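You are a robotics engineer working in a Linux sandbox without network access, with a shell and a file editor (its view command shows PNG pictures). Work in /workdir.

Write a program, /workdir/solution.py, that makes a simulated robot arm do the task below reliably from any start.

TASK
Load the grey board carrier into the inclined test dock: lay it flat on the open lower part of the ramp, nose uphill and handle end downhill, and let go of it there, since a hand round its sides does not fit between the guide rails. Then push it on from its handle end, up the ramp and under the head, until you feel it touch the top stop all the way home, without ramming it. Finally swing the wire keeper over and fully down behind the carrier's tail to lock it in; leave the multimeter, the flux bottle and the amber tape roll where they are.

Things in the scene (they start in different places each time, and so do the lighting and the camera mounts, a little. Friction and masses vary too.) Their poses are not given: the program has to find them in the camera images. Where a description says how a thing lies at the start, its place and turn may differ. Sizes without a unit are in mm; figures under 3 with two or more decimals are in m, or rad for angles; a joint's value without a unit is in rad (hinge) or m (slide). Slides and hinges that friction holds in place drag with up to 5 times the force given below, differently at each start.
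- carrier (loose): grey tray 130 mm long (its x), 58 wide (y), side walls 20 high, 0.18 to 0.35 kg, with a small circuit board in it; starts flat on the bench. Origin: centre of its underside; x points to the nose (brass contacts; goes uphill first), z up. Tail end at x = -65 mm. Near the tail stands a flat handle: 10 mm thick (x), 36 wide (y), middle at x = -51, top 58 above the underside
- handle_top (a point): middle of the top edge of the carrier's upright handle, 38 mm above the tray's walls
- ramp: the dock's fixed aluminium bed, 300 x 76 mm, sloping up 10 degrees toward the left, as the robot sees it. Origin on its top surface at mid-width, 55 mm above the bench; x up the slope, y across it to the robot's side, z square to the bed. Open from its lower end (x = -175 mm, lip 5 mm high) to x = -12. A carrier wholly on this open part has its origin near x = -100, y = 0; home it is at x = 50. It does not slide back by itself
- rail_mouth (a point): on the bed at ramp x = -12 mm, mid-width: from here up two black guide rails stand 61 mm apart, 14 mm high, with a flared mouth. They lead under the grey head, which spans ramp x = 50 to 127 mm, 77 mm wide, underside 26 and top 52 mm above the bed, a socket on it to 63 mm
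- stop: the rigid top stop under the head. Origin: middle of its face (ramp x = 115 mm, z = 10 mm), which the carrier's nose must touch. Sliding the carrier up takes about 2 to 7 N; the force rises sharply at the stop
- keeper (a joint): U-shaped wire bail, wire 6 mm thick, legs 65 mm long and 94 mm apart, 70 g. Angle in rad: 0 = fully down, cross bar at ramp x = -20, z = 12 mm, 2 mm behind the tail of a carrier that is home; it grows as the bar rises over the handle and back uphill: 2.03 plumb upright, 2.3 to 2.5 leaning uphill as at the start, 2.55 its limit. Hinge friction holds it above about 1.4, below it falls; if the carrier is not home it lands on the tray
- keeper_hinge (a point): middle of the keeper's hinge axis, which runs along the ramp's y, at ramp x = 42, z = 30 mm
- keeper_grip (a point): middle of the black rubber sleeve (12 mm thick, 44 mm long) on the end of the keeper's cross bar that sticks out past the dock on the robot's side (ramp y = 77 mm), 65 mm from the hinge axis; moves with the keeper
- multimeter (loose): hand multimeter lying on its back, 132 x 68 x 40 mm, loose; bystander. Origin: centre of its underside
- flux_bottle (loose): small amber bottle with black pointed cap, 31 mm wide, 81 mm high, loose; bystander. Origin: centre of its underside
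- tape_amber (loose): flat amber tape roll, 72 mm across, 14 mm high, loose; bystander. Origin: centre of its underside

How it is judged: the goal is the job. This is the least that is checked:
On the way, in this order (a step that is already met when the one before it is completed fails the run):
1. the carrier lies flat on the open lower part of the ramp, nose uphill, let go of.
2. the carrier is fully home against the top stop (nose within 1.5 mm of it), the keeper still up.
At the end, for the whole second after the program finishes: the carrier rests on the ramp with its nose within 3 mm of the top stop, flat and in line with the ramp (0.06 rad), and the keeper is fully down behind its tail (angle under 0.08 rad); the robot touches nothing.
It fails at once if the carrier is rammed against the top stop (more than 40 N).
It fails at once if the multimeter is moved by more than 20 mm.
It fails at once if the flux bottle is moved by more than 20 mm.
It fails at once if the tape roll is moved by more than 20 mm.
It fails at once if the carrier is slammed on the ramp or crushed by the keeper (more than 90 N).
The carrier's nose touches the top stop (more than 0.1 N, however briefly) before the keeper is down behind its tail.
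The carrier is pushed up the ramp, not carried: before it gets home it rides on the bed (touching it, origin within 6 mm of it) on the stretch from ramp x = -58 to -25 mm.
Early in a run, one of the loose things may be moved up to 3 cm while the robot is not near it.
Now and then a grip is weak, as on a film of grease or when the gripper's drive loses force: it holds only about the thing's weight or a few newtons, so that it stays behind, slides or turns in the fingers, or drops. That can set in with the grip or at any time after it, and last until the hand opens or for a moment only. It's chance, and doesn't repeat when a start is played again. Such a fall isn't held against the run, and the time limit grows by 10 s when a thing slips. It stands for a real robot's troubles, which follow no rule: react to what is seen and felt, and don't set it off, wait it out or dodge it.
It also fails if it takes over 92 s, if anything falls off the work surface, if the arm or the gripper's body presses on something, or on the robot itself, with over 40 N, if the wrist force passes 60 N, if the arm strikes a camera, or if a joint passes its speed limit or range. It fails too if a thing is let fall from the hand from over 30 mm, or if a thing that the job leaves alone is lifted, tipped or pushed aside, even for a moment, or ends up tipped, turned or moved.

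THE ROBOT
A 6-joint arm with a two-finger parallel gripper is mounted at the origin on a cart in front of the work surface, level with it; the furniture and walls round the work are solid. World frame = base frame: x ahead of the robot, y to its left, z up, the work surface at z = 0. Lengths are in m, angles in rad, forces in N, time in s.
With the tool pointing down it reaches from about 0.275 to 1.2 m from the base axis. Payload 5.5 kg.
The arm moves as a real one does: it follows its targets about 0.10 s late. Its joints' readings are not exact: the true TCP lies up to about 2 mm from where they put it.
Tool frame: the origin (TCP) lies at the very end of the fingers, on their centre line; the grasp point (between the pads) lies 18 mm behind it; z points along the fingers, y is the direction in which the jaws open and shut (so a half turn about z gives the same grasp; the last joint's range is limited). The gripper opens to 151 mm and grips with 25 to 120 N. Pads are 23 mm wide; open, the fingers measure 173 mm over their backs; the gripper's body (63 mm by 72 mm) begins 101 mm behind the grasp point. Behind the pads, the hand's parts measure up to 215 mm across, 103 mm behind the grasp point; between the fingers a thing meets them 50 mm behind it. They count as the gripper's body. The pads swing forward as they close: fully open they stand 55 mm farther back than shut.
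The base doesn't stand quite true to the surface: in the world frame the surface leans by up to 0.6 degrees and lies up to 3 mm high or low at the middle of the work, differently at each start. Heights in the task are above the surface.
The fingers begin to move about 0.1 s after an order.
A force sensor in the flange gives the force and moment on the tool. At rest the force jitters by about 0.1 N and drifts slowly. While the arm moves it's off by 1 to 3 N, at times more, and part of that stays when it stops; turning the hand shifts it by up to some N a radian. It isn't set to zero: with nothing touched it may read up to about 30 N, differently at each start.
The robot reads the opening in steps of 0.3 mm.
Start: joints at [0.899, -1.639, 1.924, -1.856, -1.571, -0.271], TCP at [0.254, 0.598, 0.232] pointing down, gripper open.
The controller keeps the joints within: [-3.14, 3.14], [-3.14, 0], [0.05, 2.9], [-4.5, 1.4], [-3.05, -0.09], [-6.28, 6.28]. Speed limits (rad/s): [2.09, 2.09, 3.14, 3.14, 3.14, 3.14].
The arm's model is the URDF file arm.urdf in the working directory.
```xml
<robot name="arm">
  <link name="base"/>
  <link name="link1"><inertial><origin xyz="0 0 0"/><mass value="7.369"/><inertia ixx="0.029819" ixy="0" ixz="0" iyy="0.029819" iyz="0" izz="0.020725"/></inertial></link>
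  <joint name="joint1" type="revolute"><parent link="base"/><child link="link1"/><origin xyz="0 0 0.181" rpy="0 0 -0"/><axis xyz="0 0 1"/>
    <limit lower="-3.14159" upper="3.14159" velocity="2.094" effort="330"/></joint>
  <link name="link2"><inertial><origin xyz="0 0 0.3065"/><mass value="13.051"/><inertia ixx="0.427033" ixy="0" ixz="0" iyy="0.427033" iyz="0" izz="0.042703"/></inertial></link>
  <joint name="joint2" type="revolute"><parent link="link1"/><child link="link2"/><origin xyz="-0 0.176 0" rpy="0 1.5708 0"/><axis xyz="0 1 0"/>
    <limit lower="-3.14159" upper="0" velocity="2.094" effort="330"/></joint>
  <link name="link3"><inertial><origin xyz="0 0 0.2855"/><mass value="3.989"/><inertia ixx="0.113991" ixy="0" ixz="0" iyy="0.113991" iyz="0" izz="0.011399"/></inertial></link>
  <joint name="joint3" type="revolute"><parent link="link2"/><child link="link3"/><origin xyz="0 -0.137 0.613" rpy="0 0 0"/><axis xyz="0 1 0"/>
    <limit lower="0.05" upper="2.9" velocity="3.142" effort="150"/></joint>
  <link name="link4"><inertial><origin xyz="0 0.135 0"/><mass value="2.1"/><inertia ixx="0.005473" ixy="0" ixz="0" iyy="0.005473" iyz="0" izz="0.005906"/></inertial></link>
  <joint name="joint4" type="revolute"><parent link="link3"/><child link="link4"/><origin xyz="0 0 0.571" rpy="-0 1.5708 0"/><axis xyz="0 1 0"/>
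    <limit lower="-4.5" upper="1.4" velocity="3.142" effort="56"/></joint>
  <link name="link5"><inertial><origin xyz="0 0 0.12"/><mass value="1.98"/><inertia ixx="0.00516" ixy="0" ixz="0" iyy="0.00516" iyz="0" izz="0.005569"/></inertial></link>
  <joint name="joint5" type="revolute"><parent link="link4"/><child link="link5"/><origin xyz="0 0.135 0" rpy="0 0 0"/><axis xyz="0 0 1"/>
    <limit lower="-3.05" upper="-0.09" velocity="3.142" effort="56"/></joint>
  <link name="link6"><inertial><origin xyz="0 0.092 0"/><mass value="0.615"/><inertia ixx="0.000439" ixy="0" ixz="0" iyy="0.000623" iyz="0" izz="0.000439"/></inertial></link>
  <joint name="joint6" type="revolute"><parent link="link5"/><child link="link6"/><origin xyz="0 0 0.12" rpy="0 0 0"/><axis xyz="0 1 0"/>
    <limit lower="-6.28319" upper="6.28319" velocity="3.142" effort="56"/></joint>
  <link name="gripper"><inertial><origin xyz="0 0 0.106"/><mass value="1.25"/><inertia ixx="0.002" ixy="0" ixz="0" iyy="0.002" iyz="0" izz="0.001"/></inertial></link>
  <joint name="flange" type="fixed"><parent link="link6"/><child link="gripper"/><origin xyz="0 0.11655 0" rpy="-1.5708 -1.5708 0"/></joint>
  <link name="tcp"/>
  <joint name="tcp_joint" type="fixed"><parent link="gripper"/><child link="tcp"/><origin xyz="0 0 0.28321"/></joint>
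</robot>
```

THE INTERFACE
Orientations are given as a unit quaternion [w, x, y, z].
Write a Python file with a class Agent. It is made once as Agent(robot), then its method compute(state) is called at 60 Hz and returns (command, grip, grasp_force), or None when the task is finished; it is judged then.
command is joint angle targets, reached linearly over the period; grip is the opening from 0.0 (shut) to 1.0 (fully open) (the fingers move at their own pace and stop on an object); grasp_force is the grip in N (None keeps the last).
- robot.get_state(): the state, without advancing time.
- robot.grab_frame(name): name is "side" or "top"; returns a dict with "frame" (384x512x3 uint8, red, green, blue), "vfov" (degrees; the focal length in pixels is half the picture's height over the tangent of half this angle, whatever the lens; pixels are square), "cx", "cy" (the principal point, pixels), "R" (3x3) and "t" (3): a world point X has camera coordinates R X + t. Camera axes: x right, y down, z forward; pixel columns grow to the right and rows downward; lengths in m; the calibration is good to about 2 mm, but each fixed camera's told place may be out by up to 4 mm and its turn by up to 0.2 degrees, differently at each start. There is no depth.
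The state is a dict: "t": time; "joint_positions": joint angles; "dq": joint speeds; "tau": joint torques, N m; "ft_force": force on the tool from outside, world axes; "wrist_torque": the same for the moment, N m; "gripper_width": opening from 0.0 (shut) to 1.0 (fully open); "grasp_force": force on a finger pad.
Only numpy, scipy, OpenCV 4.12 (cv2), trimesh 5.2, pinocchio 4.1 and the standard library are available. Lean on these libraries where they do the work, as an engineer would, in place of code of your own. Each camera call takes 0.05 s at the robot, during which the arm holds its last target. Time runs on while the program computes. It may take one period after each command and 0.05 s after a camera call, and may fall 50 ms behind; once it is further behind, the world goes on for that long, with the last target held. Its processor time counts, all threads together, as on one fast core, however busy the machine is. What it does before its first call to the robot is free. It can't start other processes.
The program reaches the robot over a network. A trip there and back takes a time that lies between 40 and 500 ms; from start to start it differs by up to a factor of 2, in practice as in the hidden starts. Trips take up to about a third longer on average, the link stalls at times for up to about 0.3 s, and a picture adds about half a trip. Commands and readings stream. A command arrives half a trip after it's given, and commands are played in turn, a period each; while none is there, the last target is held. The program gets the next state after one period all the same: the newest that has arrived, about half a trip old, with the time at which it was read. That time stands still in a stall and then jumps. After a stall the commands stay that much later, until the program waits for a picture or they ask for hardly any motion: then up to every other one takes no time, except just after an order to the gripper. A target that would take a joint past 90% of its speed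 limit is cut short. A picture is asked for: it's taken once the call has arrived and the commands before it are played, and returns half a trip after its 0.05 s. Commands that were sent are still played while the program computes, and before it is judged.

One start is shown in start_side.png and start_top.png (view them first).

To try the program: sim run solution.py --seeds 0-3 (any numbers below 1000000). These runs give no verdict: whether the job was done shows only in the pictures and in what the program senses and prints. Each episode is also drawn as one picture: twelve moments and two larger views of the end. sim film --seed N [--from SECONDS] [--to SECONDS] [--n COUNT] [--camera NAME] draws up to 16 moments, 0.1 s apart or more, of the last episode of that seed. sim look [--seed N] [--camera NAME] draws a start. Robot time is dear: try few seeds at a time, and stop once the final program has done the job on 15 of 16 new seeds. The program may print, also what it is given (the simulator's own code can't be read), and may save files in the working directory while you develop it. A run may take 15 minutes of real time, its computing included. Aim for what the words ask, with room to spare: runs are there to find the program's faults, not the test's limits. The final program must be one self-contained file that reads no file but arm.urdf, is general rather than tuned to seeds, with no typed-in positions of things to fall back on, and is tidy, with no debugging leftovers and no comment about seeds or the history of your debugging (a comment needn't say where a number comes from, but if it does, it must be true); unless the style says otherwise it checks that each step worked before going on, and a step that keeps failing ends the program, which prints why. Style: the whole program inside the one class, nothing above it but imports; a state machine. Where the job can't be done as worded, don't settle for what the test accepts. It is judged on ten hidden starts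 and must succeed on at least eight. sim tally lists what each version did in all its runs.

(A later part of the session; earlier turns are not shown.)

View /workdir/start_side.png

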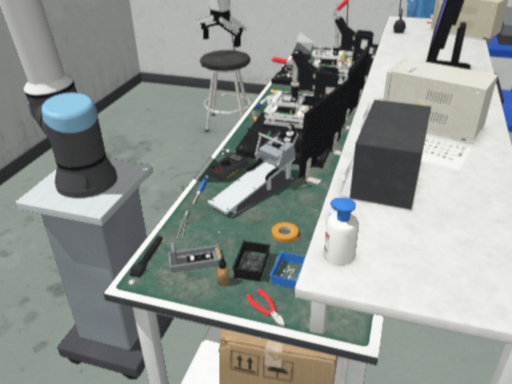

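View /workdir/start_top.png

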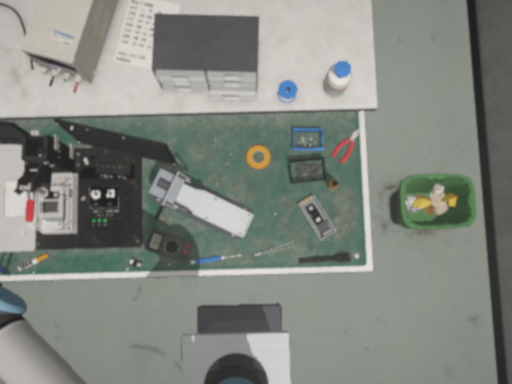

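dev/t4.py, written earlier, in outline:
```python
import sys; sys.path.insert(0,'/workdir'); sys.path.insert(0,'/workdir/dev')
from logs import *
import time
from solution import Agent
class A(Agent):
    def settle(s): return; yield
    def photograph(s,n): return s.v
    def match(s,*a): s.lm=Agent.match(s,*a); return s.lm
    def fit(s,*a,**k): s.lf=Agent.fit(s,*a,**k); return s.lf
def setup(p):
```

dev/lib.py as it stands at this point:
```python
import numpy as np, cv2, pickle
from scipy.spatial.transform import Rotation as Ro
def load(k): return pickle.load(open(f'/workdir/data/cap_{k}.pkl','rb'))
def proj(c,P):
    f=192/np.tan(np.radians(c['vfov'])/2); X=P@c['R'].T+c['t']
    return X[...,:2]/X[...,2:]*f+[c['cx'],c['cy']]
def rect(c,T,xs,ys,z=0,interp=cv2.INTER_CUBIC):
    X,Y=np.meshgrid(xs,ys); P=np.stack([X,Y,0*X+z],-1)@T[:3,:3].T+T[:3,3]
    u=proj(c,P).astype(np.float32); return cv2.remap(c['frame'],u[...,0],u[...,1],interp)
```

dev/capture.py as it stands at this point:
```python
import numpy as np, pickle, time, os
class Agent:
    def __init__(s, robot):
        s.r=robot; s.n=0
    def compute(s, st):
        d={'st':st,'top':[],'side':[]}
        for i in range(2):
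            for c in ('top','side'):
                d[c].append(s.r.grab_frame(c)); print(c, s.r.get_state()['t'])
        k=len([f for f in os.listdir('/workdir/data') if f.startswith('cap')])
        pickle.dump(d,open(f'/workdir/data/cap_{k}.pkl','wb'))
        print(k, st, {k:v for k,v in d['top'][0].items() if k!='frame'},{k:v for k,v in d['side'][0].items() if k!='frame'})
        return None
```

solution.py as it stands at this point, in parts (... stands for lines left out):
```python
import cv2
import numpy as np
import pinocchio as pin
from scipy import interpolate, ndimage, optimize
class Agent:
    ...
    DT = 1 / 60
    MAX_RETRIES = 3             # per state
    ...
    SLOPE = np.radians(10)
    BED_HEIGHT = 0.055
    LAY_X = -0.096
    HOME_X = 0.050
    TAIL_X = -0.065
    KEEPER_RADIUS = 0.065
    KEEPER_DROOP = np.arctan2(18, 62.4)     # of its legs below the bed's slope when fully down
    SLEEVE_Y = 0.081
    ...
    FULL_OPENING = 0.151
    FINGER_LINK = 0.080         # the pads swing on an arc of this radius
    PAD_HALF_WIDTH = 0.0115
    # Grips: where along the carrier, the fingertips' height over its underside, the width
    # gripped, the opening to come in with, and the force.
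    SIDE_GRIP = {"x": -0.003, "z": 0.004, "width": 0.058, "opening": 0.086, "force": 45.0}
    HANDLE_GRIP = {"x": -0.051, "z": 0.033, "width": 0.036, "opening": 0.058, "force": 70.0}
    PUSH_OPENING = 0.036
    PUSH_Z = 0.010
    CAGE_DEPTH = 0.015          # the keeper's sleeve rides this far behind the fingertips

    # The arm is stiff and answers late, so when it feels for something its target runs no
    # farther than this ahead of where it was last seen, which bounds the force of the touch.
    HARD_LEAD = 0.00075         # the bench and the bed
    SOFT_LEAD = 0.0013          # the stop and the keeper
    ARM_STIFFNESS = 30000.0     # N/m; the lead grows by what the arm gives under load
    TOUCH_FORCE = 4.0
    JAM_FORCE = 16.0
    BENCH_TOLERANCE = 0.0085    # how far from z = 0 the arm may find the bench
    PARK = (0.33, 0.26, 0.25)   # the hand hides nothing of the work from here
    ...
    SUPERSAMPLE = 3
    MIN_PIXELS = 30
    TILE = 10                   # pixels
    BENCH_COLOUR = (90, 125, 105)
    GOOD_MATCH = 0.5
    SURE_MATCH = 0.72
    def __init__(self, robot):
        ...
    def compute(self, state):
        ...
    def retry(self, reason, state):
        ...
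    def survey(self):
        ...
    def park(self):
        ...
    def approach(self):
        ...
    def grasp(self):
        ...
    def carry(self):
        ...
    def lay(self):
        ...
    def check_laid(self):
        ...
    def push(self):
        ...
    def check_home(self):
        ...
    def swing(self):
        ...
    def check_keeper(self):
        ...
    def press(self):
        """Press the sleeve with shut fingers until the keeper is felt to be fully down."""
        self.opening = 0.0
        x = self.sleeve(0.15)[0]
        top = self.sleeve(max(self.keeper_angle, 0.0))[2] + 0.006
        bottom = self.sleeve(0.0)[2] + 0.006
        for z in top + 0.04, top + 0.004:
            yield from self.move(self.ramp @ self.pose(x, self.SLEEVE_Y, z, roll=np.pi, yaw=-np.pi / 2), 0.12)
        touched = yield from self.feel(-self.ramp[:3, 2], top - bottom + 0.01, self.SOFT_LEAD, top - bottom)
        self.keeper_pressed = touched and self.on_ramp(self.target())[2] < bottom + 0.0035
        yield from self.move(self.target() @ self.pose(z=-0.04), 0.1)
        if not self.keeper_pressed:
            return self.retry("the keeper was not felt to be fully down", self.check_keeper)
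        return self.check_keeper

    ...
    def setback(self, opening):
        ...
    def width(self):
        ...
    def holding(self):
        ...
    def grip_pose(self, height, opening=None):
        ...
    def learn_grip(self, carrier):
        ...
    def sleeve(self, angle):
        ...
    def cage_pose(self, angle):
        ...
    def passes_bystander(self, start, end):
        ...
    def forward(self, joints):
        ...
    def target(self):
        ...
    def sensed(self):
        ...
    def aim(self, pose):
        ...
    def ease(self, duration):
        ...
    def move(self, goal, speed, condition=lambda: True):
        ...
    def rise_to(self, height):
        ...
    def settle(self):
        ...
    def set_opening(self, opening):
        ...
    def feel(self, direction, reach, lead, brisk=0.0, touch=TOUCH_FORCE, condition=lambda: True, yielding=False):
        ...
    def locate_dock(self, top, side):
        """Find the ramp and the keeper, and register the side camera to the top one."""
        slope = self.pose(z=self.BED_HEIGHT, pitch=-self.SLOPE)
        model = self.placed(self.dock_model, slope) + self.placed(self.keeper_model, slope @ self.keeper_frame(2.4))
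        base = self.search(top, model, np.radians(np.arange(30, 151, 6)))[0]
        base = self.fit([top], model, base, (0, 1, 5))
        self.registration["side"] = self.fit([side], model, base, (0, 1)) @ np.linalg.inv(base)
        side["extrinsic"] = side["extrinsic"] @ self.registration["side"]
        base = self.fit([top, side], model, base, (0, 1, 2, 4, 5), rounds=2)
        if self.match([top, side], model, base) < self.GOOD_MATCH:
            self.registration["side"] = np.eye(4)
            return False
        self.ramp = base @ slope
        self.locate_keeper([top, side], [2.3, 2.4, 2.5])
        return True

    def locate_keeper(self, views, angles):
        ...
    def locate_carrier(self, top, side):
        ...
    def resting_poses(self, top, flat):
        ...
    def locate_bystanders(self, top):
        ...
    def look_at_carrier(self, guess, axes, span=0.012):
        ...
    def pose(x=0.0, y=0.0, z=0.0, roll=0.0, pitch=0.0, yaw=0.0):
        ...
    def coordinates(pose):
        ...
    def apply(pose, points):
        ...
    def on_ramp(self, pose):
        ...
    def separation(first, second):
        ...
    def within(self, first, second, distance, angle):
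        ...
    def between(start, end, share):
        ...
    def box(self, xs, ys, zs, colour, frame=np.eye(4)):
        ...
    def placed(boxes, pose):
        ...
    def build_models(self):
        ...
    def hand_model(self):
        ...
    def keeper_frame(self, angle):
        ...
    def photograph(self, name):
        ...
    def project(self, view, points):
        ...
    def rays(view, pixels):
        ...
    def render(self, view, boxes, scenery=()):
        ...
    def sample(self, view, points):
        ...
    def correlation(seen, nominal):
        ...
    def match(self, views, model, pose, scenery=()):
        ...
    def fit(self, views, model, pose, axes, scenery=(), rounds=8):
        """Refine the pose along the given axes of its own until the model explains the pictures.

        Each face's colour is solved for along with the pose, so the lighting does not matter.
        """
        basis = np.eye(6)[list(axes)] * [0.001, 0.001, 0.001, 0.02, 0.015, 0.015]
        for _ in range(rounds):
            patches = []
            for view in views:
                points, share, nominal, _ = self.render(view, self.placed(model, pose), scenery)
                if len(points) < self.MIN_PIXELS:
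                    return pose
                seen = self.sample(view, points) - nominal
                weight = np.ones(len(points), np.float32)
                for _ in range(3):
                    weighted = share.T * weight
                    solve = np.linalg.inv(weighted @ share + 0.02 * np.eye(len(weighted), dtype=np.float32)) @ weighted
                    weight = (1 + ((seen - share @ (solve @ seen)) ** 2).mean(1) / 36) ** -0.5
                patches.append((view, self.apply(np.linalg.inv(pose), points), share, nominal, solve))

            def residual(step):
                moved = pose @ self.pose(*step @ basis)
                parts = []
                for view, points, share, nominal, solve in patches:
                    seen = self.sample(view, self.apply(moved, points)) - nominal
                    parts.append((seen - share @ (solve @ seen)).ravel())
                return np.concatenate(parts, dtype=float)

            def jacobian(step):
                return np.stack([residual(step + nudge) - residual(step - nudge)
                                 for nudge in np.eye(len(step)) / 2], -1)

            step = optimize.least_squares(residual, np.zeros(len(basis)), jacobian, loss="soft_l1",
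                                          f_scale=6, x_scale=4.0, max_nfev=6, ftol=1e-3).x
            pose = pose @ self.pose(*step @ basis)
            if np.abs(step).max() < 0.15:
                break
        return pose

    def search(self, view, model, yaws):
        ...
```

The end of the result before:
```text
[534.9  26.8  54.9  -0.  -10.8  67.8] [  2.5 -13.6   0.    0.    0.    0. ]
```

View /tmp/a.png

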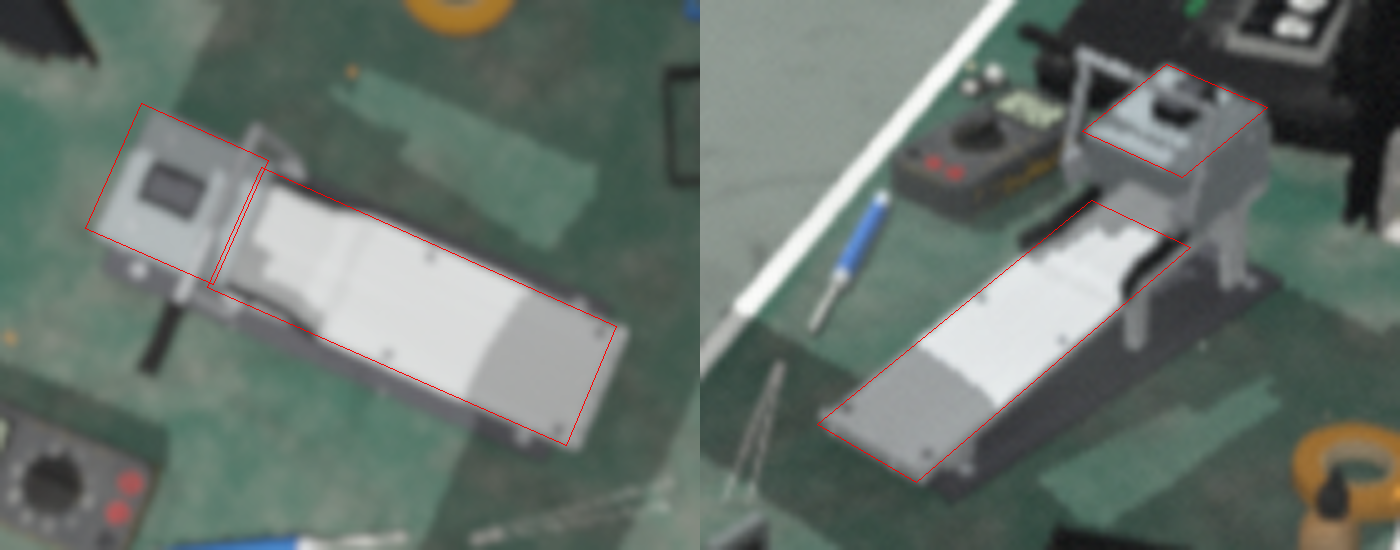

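```bash
cd /workdir; cat > dev/t8.py <<'E'
from t4 import *
from lib import load
import os,glob
def scenes():
    out=[]
    for k in range(14): d=load(k); out.append((f'cap{k}',d['st'],d))
    for k in '6990 3afa 7498 9912 54b5'.split():
        S,P=read(k); d={}
        for p in P[:2]:
            v=p[3]; d[p[1]]=[dict(frame=v['image'],vfov=2*np.degrees(np.arctan(192/v['focal'])),cx=v['centre'][0],cy=v['centre'][1],R=v['extrinsic'][:3,:3],t=v['extrinsic'][:3,3])]
        out.append((k,P[0][4],d))
    for f in sorted(glob.glob('/workdir/data/more_*.pkl')): d=pickle.load(open(f,'rb')); out.append((f[-8:-4],d['st'],d))
    return out
class R:
    def grab_frame(s,n): return s.d[n][0]
def cost(a,v,model,pose):
    points, share, nominal, _ = a.render(v, a.placed(model, pose)); seen=a.sample(v,points)-nominal; w=np.ones(len(points),np.float32)
    for _ in range(3):
        W=share.T*w; r=seen-share@np.linalg.solve(W@share+.02*np.eye(len(W)),W@seen); e=(1+(r**2).mean(1)/36)**.5; w=1/e
    return e.mean()
if __name__=='__main__':
  for n,st,d in scenes():
    if n not in('6990','cap0','cap2','cap10','cap3','cap8'): continue
    r=R(); r.d=d; a=Agent(r); a.reading=st; a.joints=st['joint_positions']; t,s=a.photograph('top'),a.photograph('side'); a.locate_dock(t,s)
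    M=a.dock_model+a.placed(a.keeper_model,a.keeper_frame(2.4)); print(n)
    for v in(t,s):
        xs=np.arange(-12,13,2); c=np.array([cost(a,v,M,a.ramp@a.pose(x/1e3)) for x in xs]); print('  ',((c-c.min())*100).round().astype(int), (100*np.array([a.match([v],M,a.ramp@a.pose(x/1e3)) for x in xs])).round().astype(int))
E
export OMP_NUM_THREADS=1 OPENBLAS_NUM_THREADS=1; python dev/t8.py
```

```text
cap0
   [47 39 29 20 10  4  0  7 23 39 54 66 75] [86 87 89 91 92 93 92 91 90 89 87 86 84]
   [67 55 43 30 15  5  0  4 13 25 41 55 70] [88 89 91 92 92 93 92 91 90 88 86 84 82]
cap2
   [45 35 27 19 10  2  0  3  9 18 28 36 39] [77 79 81 83 85 85 85 84 83 82 80 79 78]
   [56 47 35 23 13  3  0  3 15 31 49 68 80] [84 86 87 89 90 91 91 91 90 88 86 84 83]
cap3
   [54 41 24  7  0  1  0  2  6 17 27 33 39] [82 84 87 89 91 93 94 94 94 93 92 90 89]
   [66 55 40 26 14  4  0  4 14 27 39 47 56] [87 88 90 91 93 94 94 94 92 91 89 87 86]
cap8
   [43 32 24 17 13  6  0  9 23 32 42 56 66] [88 90 92 93 95 95 95 94 93 92 91 90 89]
   [73 64 51 37 21  6  0  5 14 21 31 44 57] [85 87 89 90 92 93 94 94 93 91 90 88 86]
cap10
   [66 55 42 29 15  5  0  5 18 36 51 64 71] [78 81 83 85 87 88 89 88 87 86 85 83 82]
   [51 40 29 19  9  2  0  3 13 27 42 58 72] [79 81 83 84 86 87 87 87 85 84 81 79 77]
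6990
   [11  7  3  0  3  8 11 15 16 18 22 24 25] [83 84 85 85 84 84 83 82 82 81 80 80 80]
   [54 47 35 26 16  5  0  3 13 28 41 50 56] [79 81 83 85 87 88 89 89 88 87 85 84 83]
```

```bash
cd /workdir; cp solution.py dev/sol_gn.py; python - <<'E'
s=open('solution.py').read()
i=s.index("            def residual(step):"); j=s.index("            pose = pose @ self.pose(*step @ basis)\n            if np.abs")
s=s[:i]+'''            def misfit(step):
                moved, total = pose @ self.pose(*step @ basis), 0.0
                for view, points, share, nominal, solve in patches:
                    seen = self.sample(view, self.apply(moved, points)) - nominal
                    total += np.hypot(seen - share @ (solve @ seen), 6).sum(dtype=float)
                return total / 100

            def slope(step):
                return np.array([misfit(step + nudge) - misfit(step - nudge) for nudge in np.eye(len(step)) / 2])

            step = optimize.minimize(misfit, np.zeros(len(basis)), jac=slope, method="L-BFGS-B",
                                     bounds=[(-8, 8)] * len(basis), options={"maxiter": 7, "maxls": 4}).x
'''+s[j:]
open('solution.py','w').write(s)
E
cat > dev/t9.py <<'E'
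from t8 import *
import importlib,time
Ag=importlib.import_module(sys.argv[1]).Agent
for n,st,d in scenes():
    r=R(); r.d=d; a=Ag(r); t0=time.process_time()
    for i in range(3): a.compute(st)
    t1=time.process_time()-t0
    if a.carrier is None: print(n,'FAIL'); 
    t,s=a.photograph('top'),a.photograph('side')
    M=a.dock_model+a.placed(a.keeper_model,a.keeper_frame(2.4)); o=[]
    for v in(t,s):
        for x in(-.008,.008): o.append(a.on_ramp(a.fit([v],M,a.ramp@a.pose(x,x/2),(0,1)))[0]*1e3)
    print('%-6s'%n,np.array(o),a.coordinates(a.ramp)*U,a.carrier is not None and a.coordinates(a.carrier)*U,'%.2f %.1fs'%(a.keeper_angle,t1))
E
export OMP_NUM_THREADS=1 OPENBLAS_NUM_THREADS=1; python dev/t9.py sol_gn > /tmp/1.txt & python dev/t9.py solution > /tmp/2.txt; wait; cat /tmp/1.txt; echo; cat /tmp/2.txt
```

```text
cap0   [ 0.1  0.1 -0.1 -0.1] [558.6  60.2  55.1  -0.  -10.1  82.8] [ 488.6 -361.5   -3.9    0.     0.    -2.4] 2.35 8.8s
cap1   [-0.2 -0.2  0.2  0.1] [520.1  97.8  54.9   0.   -9.5  81.4] [ 469.5 -351.4    2.5    0.     0.   -16.2] 2.42 3.6s
cap2   [-0.2  0.   0.   0.1] [552.3  25.   55.3   0.  -10.5  64.9] [ 495.4 -276.7   -2.7    0.     0.   -19.7] 2.36 3.6s
cap3   [-3.8 -0.1  0.1  0.2] [562.8  -2.   54.9   0.  -10.   71.4] [ 446.9 -307.3    0.2    0.     0.   -17.4] 2.31 3.4s
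cap4   [ 0.2  0.2 -0.2 -0.1] [539.8  44.8  55.    0.  -10.3  60.8] [ 472.9 -225.8   -4.7    0.    -0.    27.2] 2.39 3.5s
cap5   [-5.3  0.1 -0.  -0.1] [544.1  48.   55.1   0.  -10.1  64.9] [ 486.7 -365.8   -2.7    0.    -0.     9.3] 2.31 3.6s
cap6   [-0.3 -0.2  0.2  0.2] [563.2  22.1  54.9  -0.   -9.7  65.1] [ 500.  -285.2   -0.5    0.    -0.    10.4] 2.46 5.0s
cap7   [-0.  -0.1  0.  -0. ] [547.4  56.   55.2  -0.  -10.2  68. ] [ 490.1 -286.    -2.6    0.    -0.    18. ] 2.42 5.7s
cap8   [-0.1 -0.1  0.1  0.1] [547.  -16.3  55.1   0.   -9.7  76.8] [ 512.  -344.     2.5    0.     0.    -8. ] 2.50 3.9s
cap9   [-2.9  0.1  0.   0.1] [549.4  70.5  55.   -0.   -9.8  76.6] [ 519.1 -328.7   -1.6    0.    -0.    19.4] 2.37 3.7s
cap10  [-0.  0. -0.  0.] [532.5 115.   55.    0.  -10.1  61.4] [ 475.9 -321.9    0.6    0.    -0.     7.7] 2.38 3.3s
cap11  [-0.  -0.1  0.   0.1] [588.8   6.1  55.    0.   -9.8  62.4] [ 475.4 -347.3   -3.3    0.    -0.    15.8] 2.51 3.2s
cap12  [-0.1  0.1  0.1 -0. ] [554.   14.6  55.   -0.   -9.9  70.5] [ 500.7 -262.7   -0.2    0.    -0.    31.3] 2.37 3.0s
cap13  [ 0.   0.1 -0.1 -0. ] [568.2 -12.7  55.   -0.   -9.9  67.9] [ 485.1 -360.4   -2.1    0.     0.   -13.9] 2.35 3.3s
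0.0 s, 'survey': the carrier is not to be seen lying upright; going to 'survey'.
0.0 s, 'survey': the carrier is not to be seen lying upright; going to 'survey'.
6990 FAIL
6990   [-6.2  2.5  0.2  0.3] [534.9  26.8  54.9  -0.  -10.8  67.8] False 2.28 7.0s
3afa   [-0.3 -0.1  0.2  0.1] [556.4  31.3  54.9   0.   -9.5  59.9] [ 471.3 -299.    -1.3    0.    -0.    21.7] 2.43 4.5s
7498   [-0.1 -0.1  0.   0.1] [578.8 -23.8  55.    0.   -9.8  59.4] [ 489.3 -324.8    2.8    0.     0.   -13.9] 2.38 5.5s
9912   [-0.   0.1 -0.   0.1] [536.7 107.   55.    0.  -10.   64.9] [ 470.4 -257.1   -1.2    0.    -0.     1.7] 2.30 3.2s
54b5   [ 0.1  0.7 -0.2 -0.2] [544.5  53.6  54.8  -0.   -9.7  82.9] [ 493.8 -243.1    0.7    0.    -0.    25.6] 2.34 3.3s

cap0   [ 0.   0.  -0.4  0.2] [558.5  60.1  55.   -0.  -10.1  82.8] [ 488.5 -361.5   -4.1    0.     0.    -2.4] 2.35 11.1s
cap1   [-0.2 -0.2  0.   0.3] [520.1  97.7  55.    0.   -9.4  81.5] [ 469.5 -351.3    2.7    0.     0.   -16.2] 2.42 5.0s
cap2   [0.1 0.3 0.1 0.2] [552.2  24.8  55.3  -0.  -10.5  64.9] [ 495.3 -276.7   -2.6    0.     0.   -19.6] 2.37 4.1s
cap3   [-2.  -0.2  0.1  0. ] [562.8  -2.2  54.9  -0.  -10.   71.4] [ 446.8 -307.4    0.1    0.     0.   -17.4] 2.31 4.3s
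cap4   [ 0.1  0.2 -0.1 -0.4] [539.8  44.9  55.1   0.  -10.3  60.8] [ 472.9 -225.8   -4.5    0.    -0.    27.2] 2.39 6.3s
cap5   [-4.9  0.4 -0.1 -0.1] [543.9  47.7  55.1   0.  -10.1  64.9] [ 486.6 -365.9   -2.8    0.    -0.     9.4] 2.32 4.1s
cap6   [-0.3 -0.4  0.2  0.2] [563.3  22.2  54.9  -0.   -9.7  65.1] [ 500.  -285.1   -0.5    0.    -0.    10.4] 2.46 6.8s
cap7   [0.  0.1 0.1 0.2] [547.2  55.9  55.   -0.  -10.1  68. ] [ 490.  -286.1   -2.9    0.    -0.    18. ] 2.42 4.3s
cap8   [-0.1 -0.1  0.2  0. ] [547.  -16.3  55.1  -0.   -9.7  76.8] [ 512.  -344.     2.5    0.     0.    -8.1] 2.50 6.4s
cap9   [-2.1 -0.3 -0.4 -0.5] [549.2  69.6  54.9   0.   -9.8  76.7] [ 518.7 -329.1   -2.3    0.    -0.    19.5] 2.38 4.5s
cap10  [ 0.1  0.1  0.  -0.3] [532.4 115.   55.   -0.  -10.   61.5] [ 476.  -322.     0.6    0.    -0.     7.7] 2.38 4.0s
cap11  [-0.1 -0.  -0.  -0.1] [588.9   6.1  55.2  -0.   -9.8  62.3] [ 475.3 -347.3   -2.9    0.    -0.    15.8] 2.50 7.1s
cap12  [-0.1  0.  -0.1 -0.1] [554.   14.5  54.9  -0.   -9.9  70.5] [ 500.6 -262.7   -0.3    0.    -0.    31.3] 2.37 5.8s
cap13  [ 0.   0.1 -0.  -0.1] [568.2 -12.7  55.    0.   -9.9  67.9] [ 485.1 -360.3   -2.1    0.     0.   -13.9] 2.35 4.4s
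6990   [-0.   0.2  0.1  0.2] [532.3  21.3  54.7  -0.  -10.8  68. ] [ 498.6 -284.7    1.5    0.     0.   -21.3] 2.29 5.4s
3afa   [-0.4 -0.3  0.1  0. ] [556.4  31.4  54.9   0.   -9.5  59.9] [ 471.3 -299.    -1.4    0.    -0.    21.7] 2.43 4.0s
7498   [-0.1 -0.  -0.  -0. ] [578.8 -23.9  55.    0.   -9.8  59.4] [ 489.1 -324.8    2.8    0.     0.   -13.8] 2.38 6.4s
9912   [0.  0.1 0.1 0.5] [536.7 107.1  55.    0.  -10.   64.8] [ 470.5 -257.2   -1.     0.    -0.     1.6] 2.30 4.5s
54b5   [ 0.2  0.  -0.1 -0. ] [544.5  53.8  55.   -0.   -9.7  82.9] [ 494.  -243.     1.1    0.    -0.    25.6] 2.34 3.4s
```

```bash
cd /workdir; python - <<'E'
s=open('solution.py').read()
def rep(a,b):
    global s
    assert s.count(a)==1,(s.count(a),a); s=s.replace(a,b)
rep('''        base = self.fit([top], model, base, (0, 1, 5))
''','''        base = max((self.fit([top], model, base @ self.pose(x), (0, 1, 5)) for x in (-0.003, 0.005)),
                   key=lambda pose: self.match([top], model, pose))
''')
rep("PUSH_Z = 0.010","PUSH_Z = 0.0115")
rep("top + 0.04, top + 0.004","top + 0.04, top + 0.007")
rep("top - bottom + 0.01,","top - bottom + 0.014,")
rep("< bottom + 0.0035","< bottom + 0.006")
open('solution.py','w').write(s)
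E
cat > dev/capture.py <<'E'
import pickle, os
class Agent:
    def __init__(s, robot): s.r=robot
    def compute(s, st):
        k=os.urandom(2).hex(); print(k)
        pickle.dump({'st':st,'top':[s.r.grab_frame('top')],'side':[s.r.grab_frame('side')]},open(f'/workdir/data/more_{k}.pkl','wb'))
E
sim run dev/capture.py --seeds 200-229 | grep -vE "peaks|printed" | paste - - | cut -c1-60 > dev/more.txt; 
cat > dev/t10.py <<'E'
from t8 import *
import time
class B(Agent):
    def match(s,*a): s.lm=Agent.match(s,*a); s.ms.append(s.lm); return s.lm
for n,st,d in scenes()[int(sys.argv[1])::3]:
    r=R(); r.d=d; a=B(r); a.ms=[]; t0=time.process_time()
    for i in range(3): a.compute(st)
    if a.carrier is None: print(n,'FAIL',a.ms); continue
    t,s=a.photograph('top'),a.photograph('side')
    ct=a.fit([t],a.carrier_model,a.carrier,(0,1,5)); cs=a.fit([s],a.carrier_model,a.carrier,(0,1,5))
    print('%-6s'%n,'reg',a.registration['side'][:2,3]*1e3,(a.coordinates(a.ramp)*U)[[0,1,4,5]],(a.coordinates(a.carrier)*U)[[0,1,2,3,4,5]],'t-s',(a.coordinates(np.linalg.inv(ct)@cs)*U)[[0,1,5]],'k%.2f'%a.keeper_angle,'dock %.2f'%a.ms[2],'c',np.round(np.array(a.ms[7:])*100),a.passes_bystander(a.carrier,a.ramp@a.pose(a.LAY_X)))
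E
export OMP_NUM_THREADS=1 OPENBLAS_NUM_THREADS=1; for i in 0 1 2; do python dev/t10.py $i > /tmp/o$i.txt & done; wait; cat /tmp/o[012].txt
```

```text
cap0   reg [-6.6  6.9] [558.6  60.  -10.1  82.8] [ 488.5 -361.7   -4.1    0.     0.    -2.4] t-s [ 0.5  0.4 -0. ] k2.35 dock 0.92 c [94. 76.] False
cap3   reg [ 6.6 -4.2] [562.9  -2.   -9.9  71.4] [ 446.9 -307.4    0.2    0.     0.   -17.5] t-s [0.4 0.4 0.3] k2.31 dock 0.94 c [91. 63.] False
cap6   reg [1.6 8.5] [563.   21.9  -9.6  65.1] [ 499.8 -285.2   -0.8    0.    -0.    10.4] t-s [-0.9 -0.1 -0.4] k2.46 dock 0.94 c [93. 79.] False
cap9   reg [-10.2   3. ] [548.7  68.   -9.8  76.7] [ 518.2 -329.6   -3.2    0.    -0.    19.5] t-s [ 0.3 -0.1 -0.3] k2.42 dock 0.94 c [90. 78.] True
cap12  reg [-5.8 -2.1] [554.   14.6  -9.9  70.5] [ 500.7 -262.6   -0.2    0.    -0.    31.3] t-s [1.7 0.  0.6] k2.37 dock 0.95 c [91. 73.] False
3afa   reg [1.8 1.3] [556.4  31.5  -9.5  59.9] [ 471.3 -298.9   -1.4    0.    -0.    21.7] t-s [0.1 0.  0. ] k2.43 dock 0.94 c [92. 76.] False
54b5   reg [1.7 1.4] [544.4  53.4  -9.7  82.9] [ 493.8 -243.1    1.     0.    -0.    25.5] t-s [ 0.1 -0.1 -0.2] k2.34 dock 0.94 c [93. 78.] False
1ee0   reg [-3.3 14.7] [550.   97.1  -9.4  79.4] [ 508.2 -298.4   -0.2    0.     0.   -22.1] t-s [0.1 0.1 0.1] k2.49 dock 0.94 c [92. 64.] False
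3629   reg [-0.7 -8.5] [588.8  13.5 -10.1  55.4] [ 482.8 -341.7   -1.     0.    -0.     2. ] t-s [ 2.1  1.6 -0.2] k2.34 dock 0.95 c [84. 67.] False
513c   reg [-1.3 -5. ] [548.5  -9.5  -9.8  79.3] [ 510.5 -367.8    2.1    0.    -0.     3.4] t-s [ 1.6  0.9 -1.6] k2.48 dock 0.95 c [ 14. -16.  81.  65.] False
6f4a   reg [-1.5  9.1] [555.3  14.7  -9.6  57.5] [ 480.7 -239.5   -3.1    0.    -0.    24.4] t-s [-2.3 -0.  -0.2] k2.40 dock 0.94 c [90. 77. 59. 11. 61.] False
8dc8   reg [-2.5 13.3] [569.7  -3.9 -10.4  61.7] [ 492.  -291.    -4.5    0.     0.   -12.5] t-s [ 0.  -0.2  0.7] k2.39 dock 0.95 c [88. 62.] False
0.0 s, 'survey': the carrier is not to be seen lying upright; going to 'survey'.
0.0 s, 'survey': the carrier is not to be seen lying upright; going to 'survey'.
a755 FAIL [0.9587205052375793, 0.9584129452705383, 0.9373617172241211, 0.7236348390579224, 0.845994770526886, 0.8232302069664001, 0.8055190443992615, 0.38634634017944336, 0.2515760362148285, 0.12605033814907074, 0.07835567742586136, -0.17402121424674988, -0.3915127217769623, 0.38634634017944336, 0.2515760362148285, 0.12605033814907074, 0.07835567742586136, -0.17402121424674988, -0.3915127217769623]
bce0   reg [-1.3  3.3] [578.6  12.3  -9.8  79. ] [ 485.  -252.2   -1.3    0.    -0.     8.9] t-s [ 1.2  0.4 -0.1] k2.43 dock 0.91 c [87. 75.] True
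ce49   reg [2.1 0.3] [558.5  33.9  -9.6  80.9] [ 483.4 -288.7    0.7    0.    -0.    27.9] t-s [1.4 0.1 0.3] k2.34 dock 0.96 c [80. 67.] False
da51   reg [-3.8  9. ] [559.7  34.3  -9.7  62.7] [ 480.9 -264.    -1.9    0.    -0.    26.5] t-s [-0.2  0.1  0. ] k2.38 dock 0.94 c [89. 76.] False
ee32   reg [-10.    7.7] [537.  101.4  -9.4  80.9] [ 470.6 -238.9    0.1    0.    -0.    55.4] t-s [-0.4  0.2 -0.7] k2.49 dock 0.95 c [92. 70.] False
cap1   reg [  5.7 -10.1] [520.1  97.6  -9.4  81.4] [ 469.4 -351.4    2.5    0.     0.   -16.1] t-s [ 0.9  0.6 -0.2] k2.42 dock 0.94 c [90. 59.] False
cap4   reg [-3.3  2.5] [539.8  44.9 -10.3  60.8] [ 473.  -225.7   -4.4    0.    -0.    27.1] t-s [0.2 0.  0.6] k2.39 dock 0.95 c [89. 74.] False
cap7   reg [-5.8  1.4] [547.3  56.1 -10.1  67.9] [ 490.1 -286.    -2.7    0.    -0.    18. ] t-s [0.2 0.1 0.1] k2.42 dock 0.93 c [90. 77.] False
cap10  reg [ 5.7 -2.6] [532.5 115.  -10.   61.5] [ 476.  -322.     0.7    0.    -0.     7.8] t-s [2.5 0.7 0.5] k2.38 dock 0.87 c [81. 67.] False
cap13  reg [-6.5  4.9] [568.1 -12.9  -9.9  67.9] [ 485.1 -360.4   -2.1    0.     0.   -13.9] t-s [-0.3 -0.1 -0. ] k2.35 dock 0.95 c [92. 56.] False
7498   reg [  0.8 -12.7] [578.8 -23.8  -9.8  59.3] [ 489.2 -324.8    2.7    0.     0.   -13.8] t-s [2.1 1.2 0.6] k2.38 dock 0.96 c [86. 58.] False
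0e94   reg [  0.5 -12. ] [536.5  70.3  -9.7  67.4] [ 532.3 -308.3    4.4    0.     0.   -36.7] t-s [2.1 2.3 0.2] k2.42 dock 0.94 c [48. 79.] False
2d45   reg [ 0.7 -8. ] [573.8 107.3  -9.6  82. ] [ 473.  -257.9    4.2    0.    -0.    14.7] t-s [ 1.2  0.3 -0.3] k2.39 dock 0.94 c [93. 76.] False
4387   reg [ 3.2 14.7] [580.7  18.9  -9.7  54.7] [ 494.4 -276.7   -2.3    0.    -0.    14.9] t-s [-1.7 -0.3 -0.6] k2.31 dock 0.94 c [89. 77.] False
5672   reg [-0.8  6.6] [564.1  19.3  -9.9  66.4] [ 467.7 -274.3   -2.2    0.    -0.    49.1] t-s [-1.4  0.8 -1.2] k2.38 dock 0.93 c [ 67.  56. -10. -15.  -2. -28.] False
747e   reg [-1.7 -0.4] [566.1  24.9  -9.8  79.6] [ 487.4 -331.3   -2.3    0.    -0.    44.2] t-s [ 0.6 -0.1  0. ] k2.40 dock 0.94 c [86. 73.] False
97a4   reg [-6.8 -8.5] [535.7  90.9  -9.3  73.2] [ 494.2 -233.9    1.1    0.    -0.    18.8] t-s [-0.9 -0.  -0.3] k2.49 dock 0.93 c [93. 78.] True
a8b8   reg [3.9 1.7] [538.  -25.1 -10.3  81. ] [ 500.1 -308.9   -3.3    0.    -0.    12.7] t-s [-0.5 -0.1  0.4] k2.41 dock 0.95 c [92. 78.] False
bd54   reg [3.7 1.2] [567.8 100.2 -10.5  69.9] [ 481.7 -279.7   -2.9    0.    -0.    30.3] t-s [0.  0.  0.3] k2.30 dock 0.91 c [93. 78.] False
d116   reg [  6. -15.] [553.   26.3  -9.5  73.5] [ 488.9 -356.1    5.7    0.     0.    -6.8] t-s [ 3.8  1.8 -1.1] k2.42 dock 0.94 c [84. 60.] False
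dc44   reg [  5.4 -11.5] [578.4  82.7  -9.8  82.7] [ 462.5 -262.2    1.6    0.     0.   -11.2] t-s [ 1.7  0.9 -0.3] k2.42 dock 0.93 c [91. 64.] False
cap2   reg [-2.9 -0.8] [552.3  24.9 -10.5  64.8] [ 495.5 -276.7   -2.4    0.     0.   -19.7] t-s [1.3 1.3 0.6] k2.37 dock 0.85 c [85. 51.] False
cap5   reg [0.2 1.6] [544.   47.9 -10.1  64.9] [ 486.8 -365.8   -2.6    0.    -0.     9.3] t-s [ 0.7  0.2 -0.5] k2.32 dock 0.93 c [75. 89.] False
cap8   reg [ 1.5 -7.8] [547.1 -16.3  -9.7  76.8] [ 512.2 -343.9    2.6    0.     0.    -8.1] t-s [ 2.8  1.  -0.2] k2.50 dock 0.94 c [90. 67.] False
cap11  reg [-4.8  6.8] [588.8   6.1  -9.8  62.3] [ 475.3 -347.3   -3.1    0.    -0.    15.7] t-s [ 0.   0.  -0.2] k2.50 dock 0.94 c [86. 70.] False
6990   reg [ 5.4 -7.5] [532.3  21.2 -10.8  68. ] [ 498.5 -284.7    1.7    0.     0.   -21.2] t-s [1.5 1.1 0.7] k2.30 dock 0.85 c [84. 48.] False
9912   reg [ 1.9 -6.8] [536.7 107.1 -10.   64.8] [ 470.5 -257.2   -1.1    0.    -0.     1.7] t-s [1.6 0.5 0.5] k2.30 dock 0.95 c [88. 68.] False
1dff   reg [ 6.3 -7.7] [562.5   4.9  -9.6  58.8] [ 496.2 -285.6    2.1    0.    -0.     0.8] t-s [0.6 0.1 0.5] k2.38 dock 0.95 c [91. 74.] False
34eb   reg [  2.3 -11.7] [601.4  10.2  -9.8  81.1] [ 506.4 -303.4   -2.6    0.    -0.    22.4] t-s [0.5 0.2 0.2] k2.42 dock 0.93 c [89. 77.] False
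456f   reg [-1.8  8.3] [553.   23.7  -9.5  72.5] [ 448.8 -315.4    0.6    0.     0.   -20.6] t-s [-0.1 -0.1 -0.7] k2.40 dock 0.93 c [55. 88.] False
5a1a   reg [-3.2  3.5] [580.6  18.9  -9.3  63.2] [ 480.7 -253.9    0.4    0.    -0.    17. ] t-s [ 2.1  0.9 -0.4] k2.30 dock 0.94 c [85. 69.] True
7a5e   reg [ 4.3 -4.6] [575.  17. -10.  65.] [ 465.  -270.    -1.6    0.    -0.    55.7] t-s [ 1.3 -0.5  0.1] k2.41 dock 0.94 c [87. 66.] True
99fe   reg [-4.8 -1.6] [538.3 121.5  -9.6  66.1] [ 473.6 -284.5   -0.2    0.     0.    -9. ] t-s [-0.6 -0.2  0.1] k2.37 dock 0.95 c [92. 72.] False
ad87   reg [-0.6 -0.4] [590.3  12.8  -9.8  55.5] [ 500.9 -300.9   -0.5    0.    -0.    29.3] t-s [ 0.6 -0.2  0.4] k2.50 dock 0.85 c [78. 66.] False
cd9b   reg [2.  7.7] [536.8 115.1 -10.3  59.7] [ 479.1 -231.4    0.1    0.    -0.    15.4] t-s [ 0.4 -0.   0.8] k2.30 dock 0.95 c [91. 77.] False
d8b5   reg [-7.4 11.4] [546.6  36.9  -9.9  66.5] [ 475.2 -282.    -3.1    0.     0.   -15.3] t-s [-1.7 -1.3 -0.6] k2.42 dock 0.94 c [82. 54.] False
de00   reg [ 3.2 -3. ] [586.7   5.5  -9.7  61.2] [ 478.8 -341.6    1.9    0.    -0.    19.3] t-s [-1.4 -0.1 -0.4] k2.41 dock 0.95 c [71. 84.] False
```

```bash
cd /workdir; grep -E "a755|5672|513c|6f4a|7a5e|ee32" dev/more.txt; python - <<'E'
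import pickle,cv2,numpy as np
o=[]
for k in 'a755 5672 513c 6f4a'.split():
    d=pickle.load(open(f'data/more_{k}.pkl','rb'))
    o.append(np.vstack([cv2.resize(d['top'][0]['frame'][150:280,250:380],None,fx=3.8,fy=3.8,interpolation=cv2.INTER_CUBIC),cv2.resize(d['side'][0]['frame'][190:320,135:265],None,fx=3.8,fy=3.8,interpolation=cv2.INTER_CUBIC)]))
cv2.imwrite('/tmp/a.png',np.hstack(o)[...,::-1])
E
cat > dev/t11.py <<'E'
from t8 import *
for n,st,d in scenes():
    if n not in sys.argv: continue
    r=R(); r.d=d; a=Agent(r); a.reading=st; a.joints=st['joint_positions']; t,s=a.photograph('top'),a.photograph('side'); a.locate_dock(t,s); print(n,a.registration['side'][:2,3]*1e3,a.coordinates(a.ramp)*U)
    for sp in a.search(t,a.carrier_model,np.radians(np.arange(0,360,10)))[:6]:
        p=a.fit([t],a.carrier_model,sp,(0,1,5)); q=a.fit([t,s],a.carrier_model,p,range(6),rounds=4); print(a.coordinates(sp)*U,a.coordinates(p)*U,'%.2f'%a.match([t],a.carrier_model,p),a.coordinates(q)*U,'%.2f %.2f'%(a.match([t],a.carrier_model,q),a.match([s],a.carrier_model,q)))
E
python dev/t11.py a755 5672 513c
```

View /tmp/a.png

```text
seed 211: ran (1.88 s)	    5672
seed 212: ran (1.92 s)	    513c
seed 216: ran (1.72 s)	    a755
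seed 224: ran (1.75 s)	    6f4a
seed 226: ran (1.85 s)	    ee32
seed 227: ran (1.7 s)	    7a5e
513c [-1.3 -5.1] [548.6  -9.1  55.    0.   -9.7  79.2]
[425.5 177.7   0.    0.   -0.  170. ] [425.4 180.2   0.    0.   -0.  172.5] 0.68 [426.6 177.7  -7.1  11.4   2.9 166.5] 0.63 -0.13
[427.9 177.8   0.    0.   -0.  160. ] [425.7 179.5   0.    0.   -0.  172.4] 0.67 [426.  178.2  -7.    8.2   1.  167.3] 0.65 -0.12
[423.7 179.2   0.    0.   -0.  180. ] [425.6 180.2   0.    0.   -0.  172.6] 0.67 [427.  178.2  -8.    9.    2.9 166.2] 0.64 -0.12
[ 427.8  183.3    0.     0.     0.  -170. ] [425.3 180.2   0.    0.   -0.  172.5] 0.67 [426.4 177.9  -6.6   6.5   2.1 166.1] 0.65 -0.09
[421.3 173.2   0.    0.   -0.  150. ] [425.5 179.7   0.    0.   -0.  172.2] 0.67 [426.4 178.   -6.5   7.2   1.8 165.9] 0.65 -0.10
[ 415.3  194.     0.     0.     0.  -100. ] [416.6 192.8   0.    0.    0.  -97.9] 0.34 [416.  186.7  10.1   6.   -3.2 -97.1] 0.19 0.13
5672 [-0.8  6.7] [564.1  19.2  55.    0.   -9.9  66.4]
[ 468.5 -274.4    0.     0.    -0.    50. ] [ 468.4 -273.8    0.     0.    -0.    49.5] 0.91 [ 468.1 -274.2   -2.3   -0.4   -1.    49. ] 0.91 0.67
[ 483.6 -257.1    0.     0.     0.  -130. ] [ 484.3 -255.1    0.     0.     0.  -130.3] 0.80 [ 484.2 -255.6   -1.7    0.9    0.5 -130.8] 0.80 0.55
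[ 466.3 -272.1    0.     0.    -0.    40. ] [ 468.4 -273.8    0.     0.    -0.    49.4] 0.91 [ 468.1 -274.1   -2.3   -0.3   -0.9   49. ] 0.91 0.67
[ 472.8 -275.1    0.     0.    -0.    60. ] [ 468.4 -273.8    0.     0.    -0.    49.5] 0.91 [ 468.1 -274.2   -2.3   -0.3   -0.9   49. ] 0.91 0.67
[ 484.2 -257.7    0.     0.     0.  -140. ] [ 484.2 -255.2    0.     0.     0.  -130.3] 0.80 [ 484.2 -255.6   -1.9    0.8   -0.  -130.7] 0.80 0.55
[ 484.6 -255.4    0.     0.     0.  -120. ] [ 484.2 -255.1    0.     0.     0.  -130.4] 0.80 [ 484.2 -255.6   -1.6    0.9    0.4 -130.6] 0.80 0.55
a755 [  0.2 -14.6] [572.7 123.8  54.5   0.   -9.   71.8]
[ 502.7 -310.7    0.     0.    -0.    10. ] [ 503.  -309.4    0.     0.    -0.    10.1] 0.92 [ 504.3 -307.6    6.    -0.8    0.5    9.9] 0.89 0.92
[ 525.4 -304.2    0.     0.     0.  -170. ] [ 527.2 -305.     0.     0.     0.  -170.2] 0.84 [ 526.6 -304.    -2.8   -7.9   -2.5 -169.9] 0.84 0.25
[ 503.7 -310.     0.     0.    -0.    20. ] [ 503.  -309.3    0.     0.    -0.    10. ] 0.92 [ 502.5 -308.8    0.1    3.6    2.9    9.4] 0.93 0.44
[ 503.2 -308.9    0.     0.    -0.     0. ] [ 503.  -309.4    0.     0.    -0.    10. ] 0.92 [ 502.6 -308.8    0.     3.3    2.6    9.6] 0.93 0.44
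[ 526.7 -306.5    0.     0.    -0.   180. ] [ 527.2 -304.9    0.     0.     0.  -170.3] 0.84 [ 526.6 -304.    -2.4   -7.4   -2.2 -169.8] 0.84 0.26
[ 526.7 -304.4    0.     0.     0.  -160. ] [ 527.1 -305.     0.     0.     0.  -170.2] 0.84 [ 526.7 -303.9   -2.6   -8.3   -2.3 -169.9] 0.84 0.25
```

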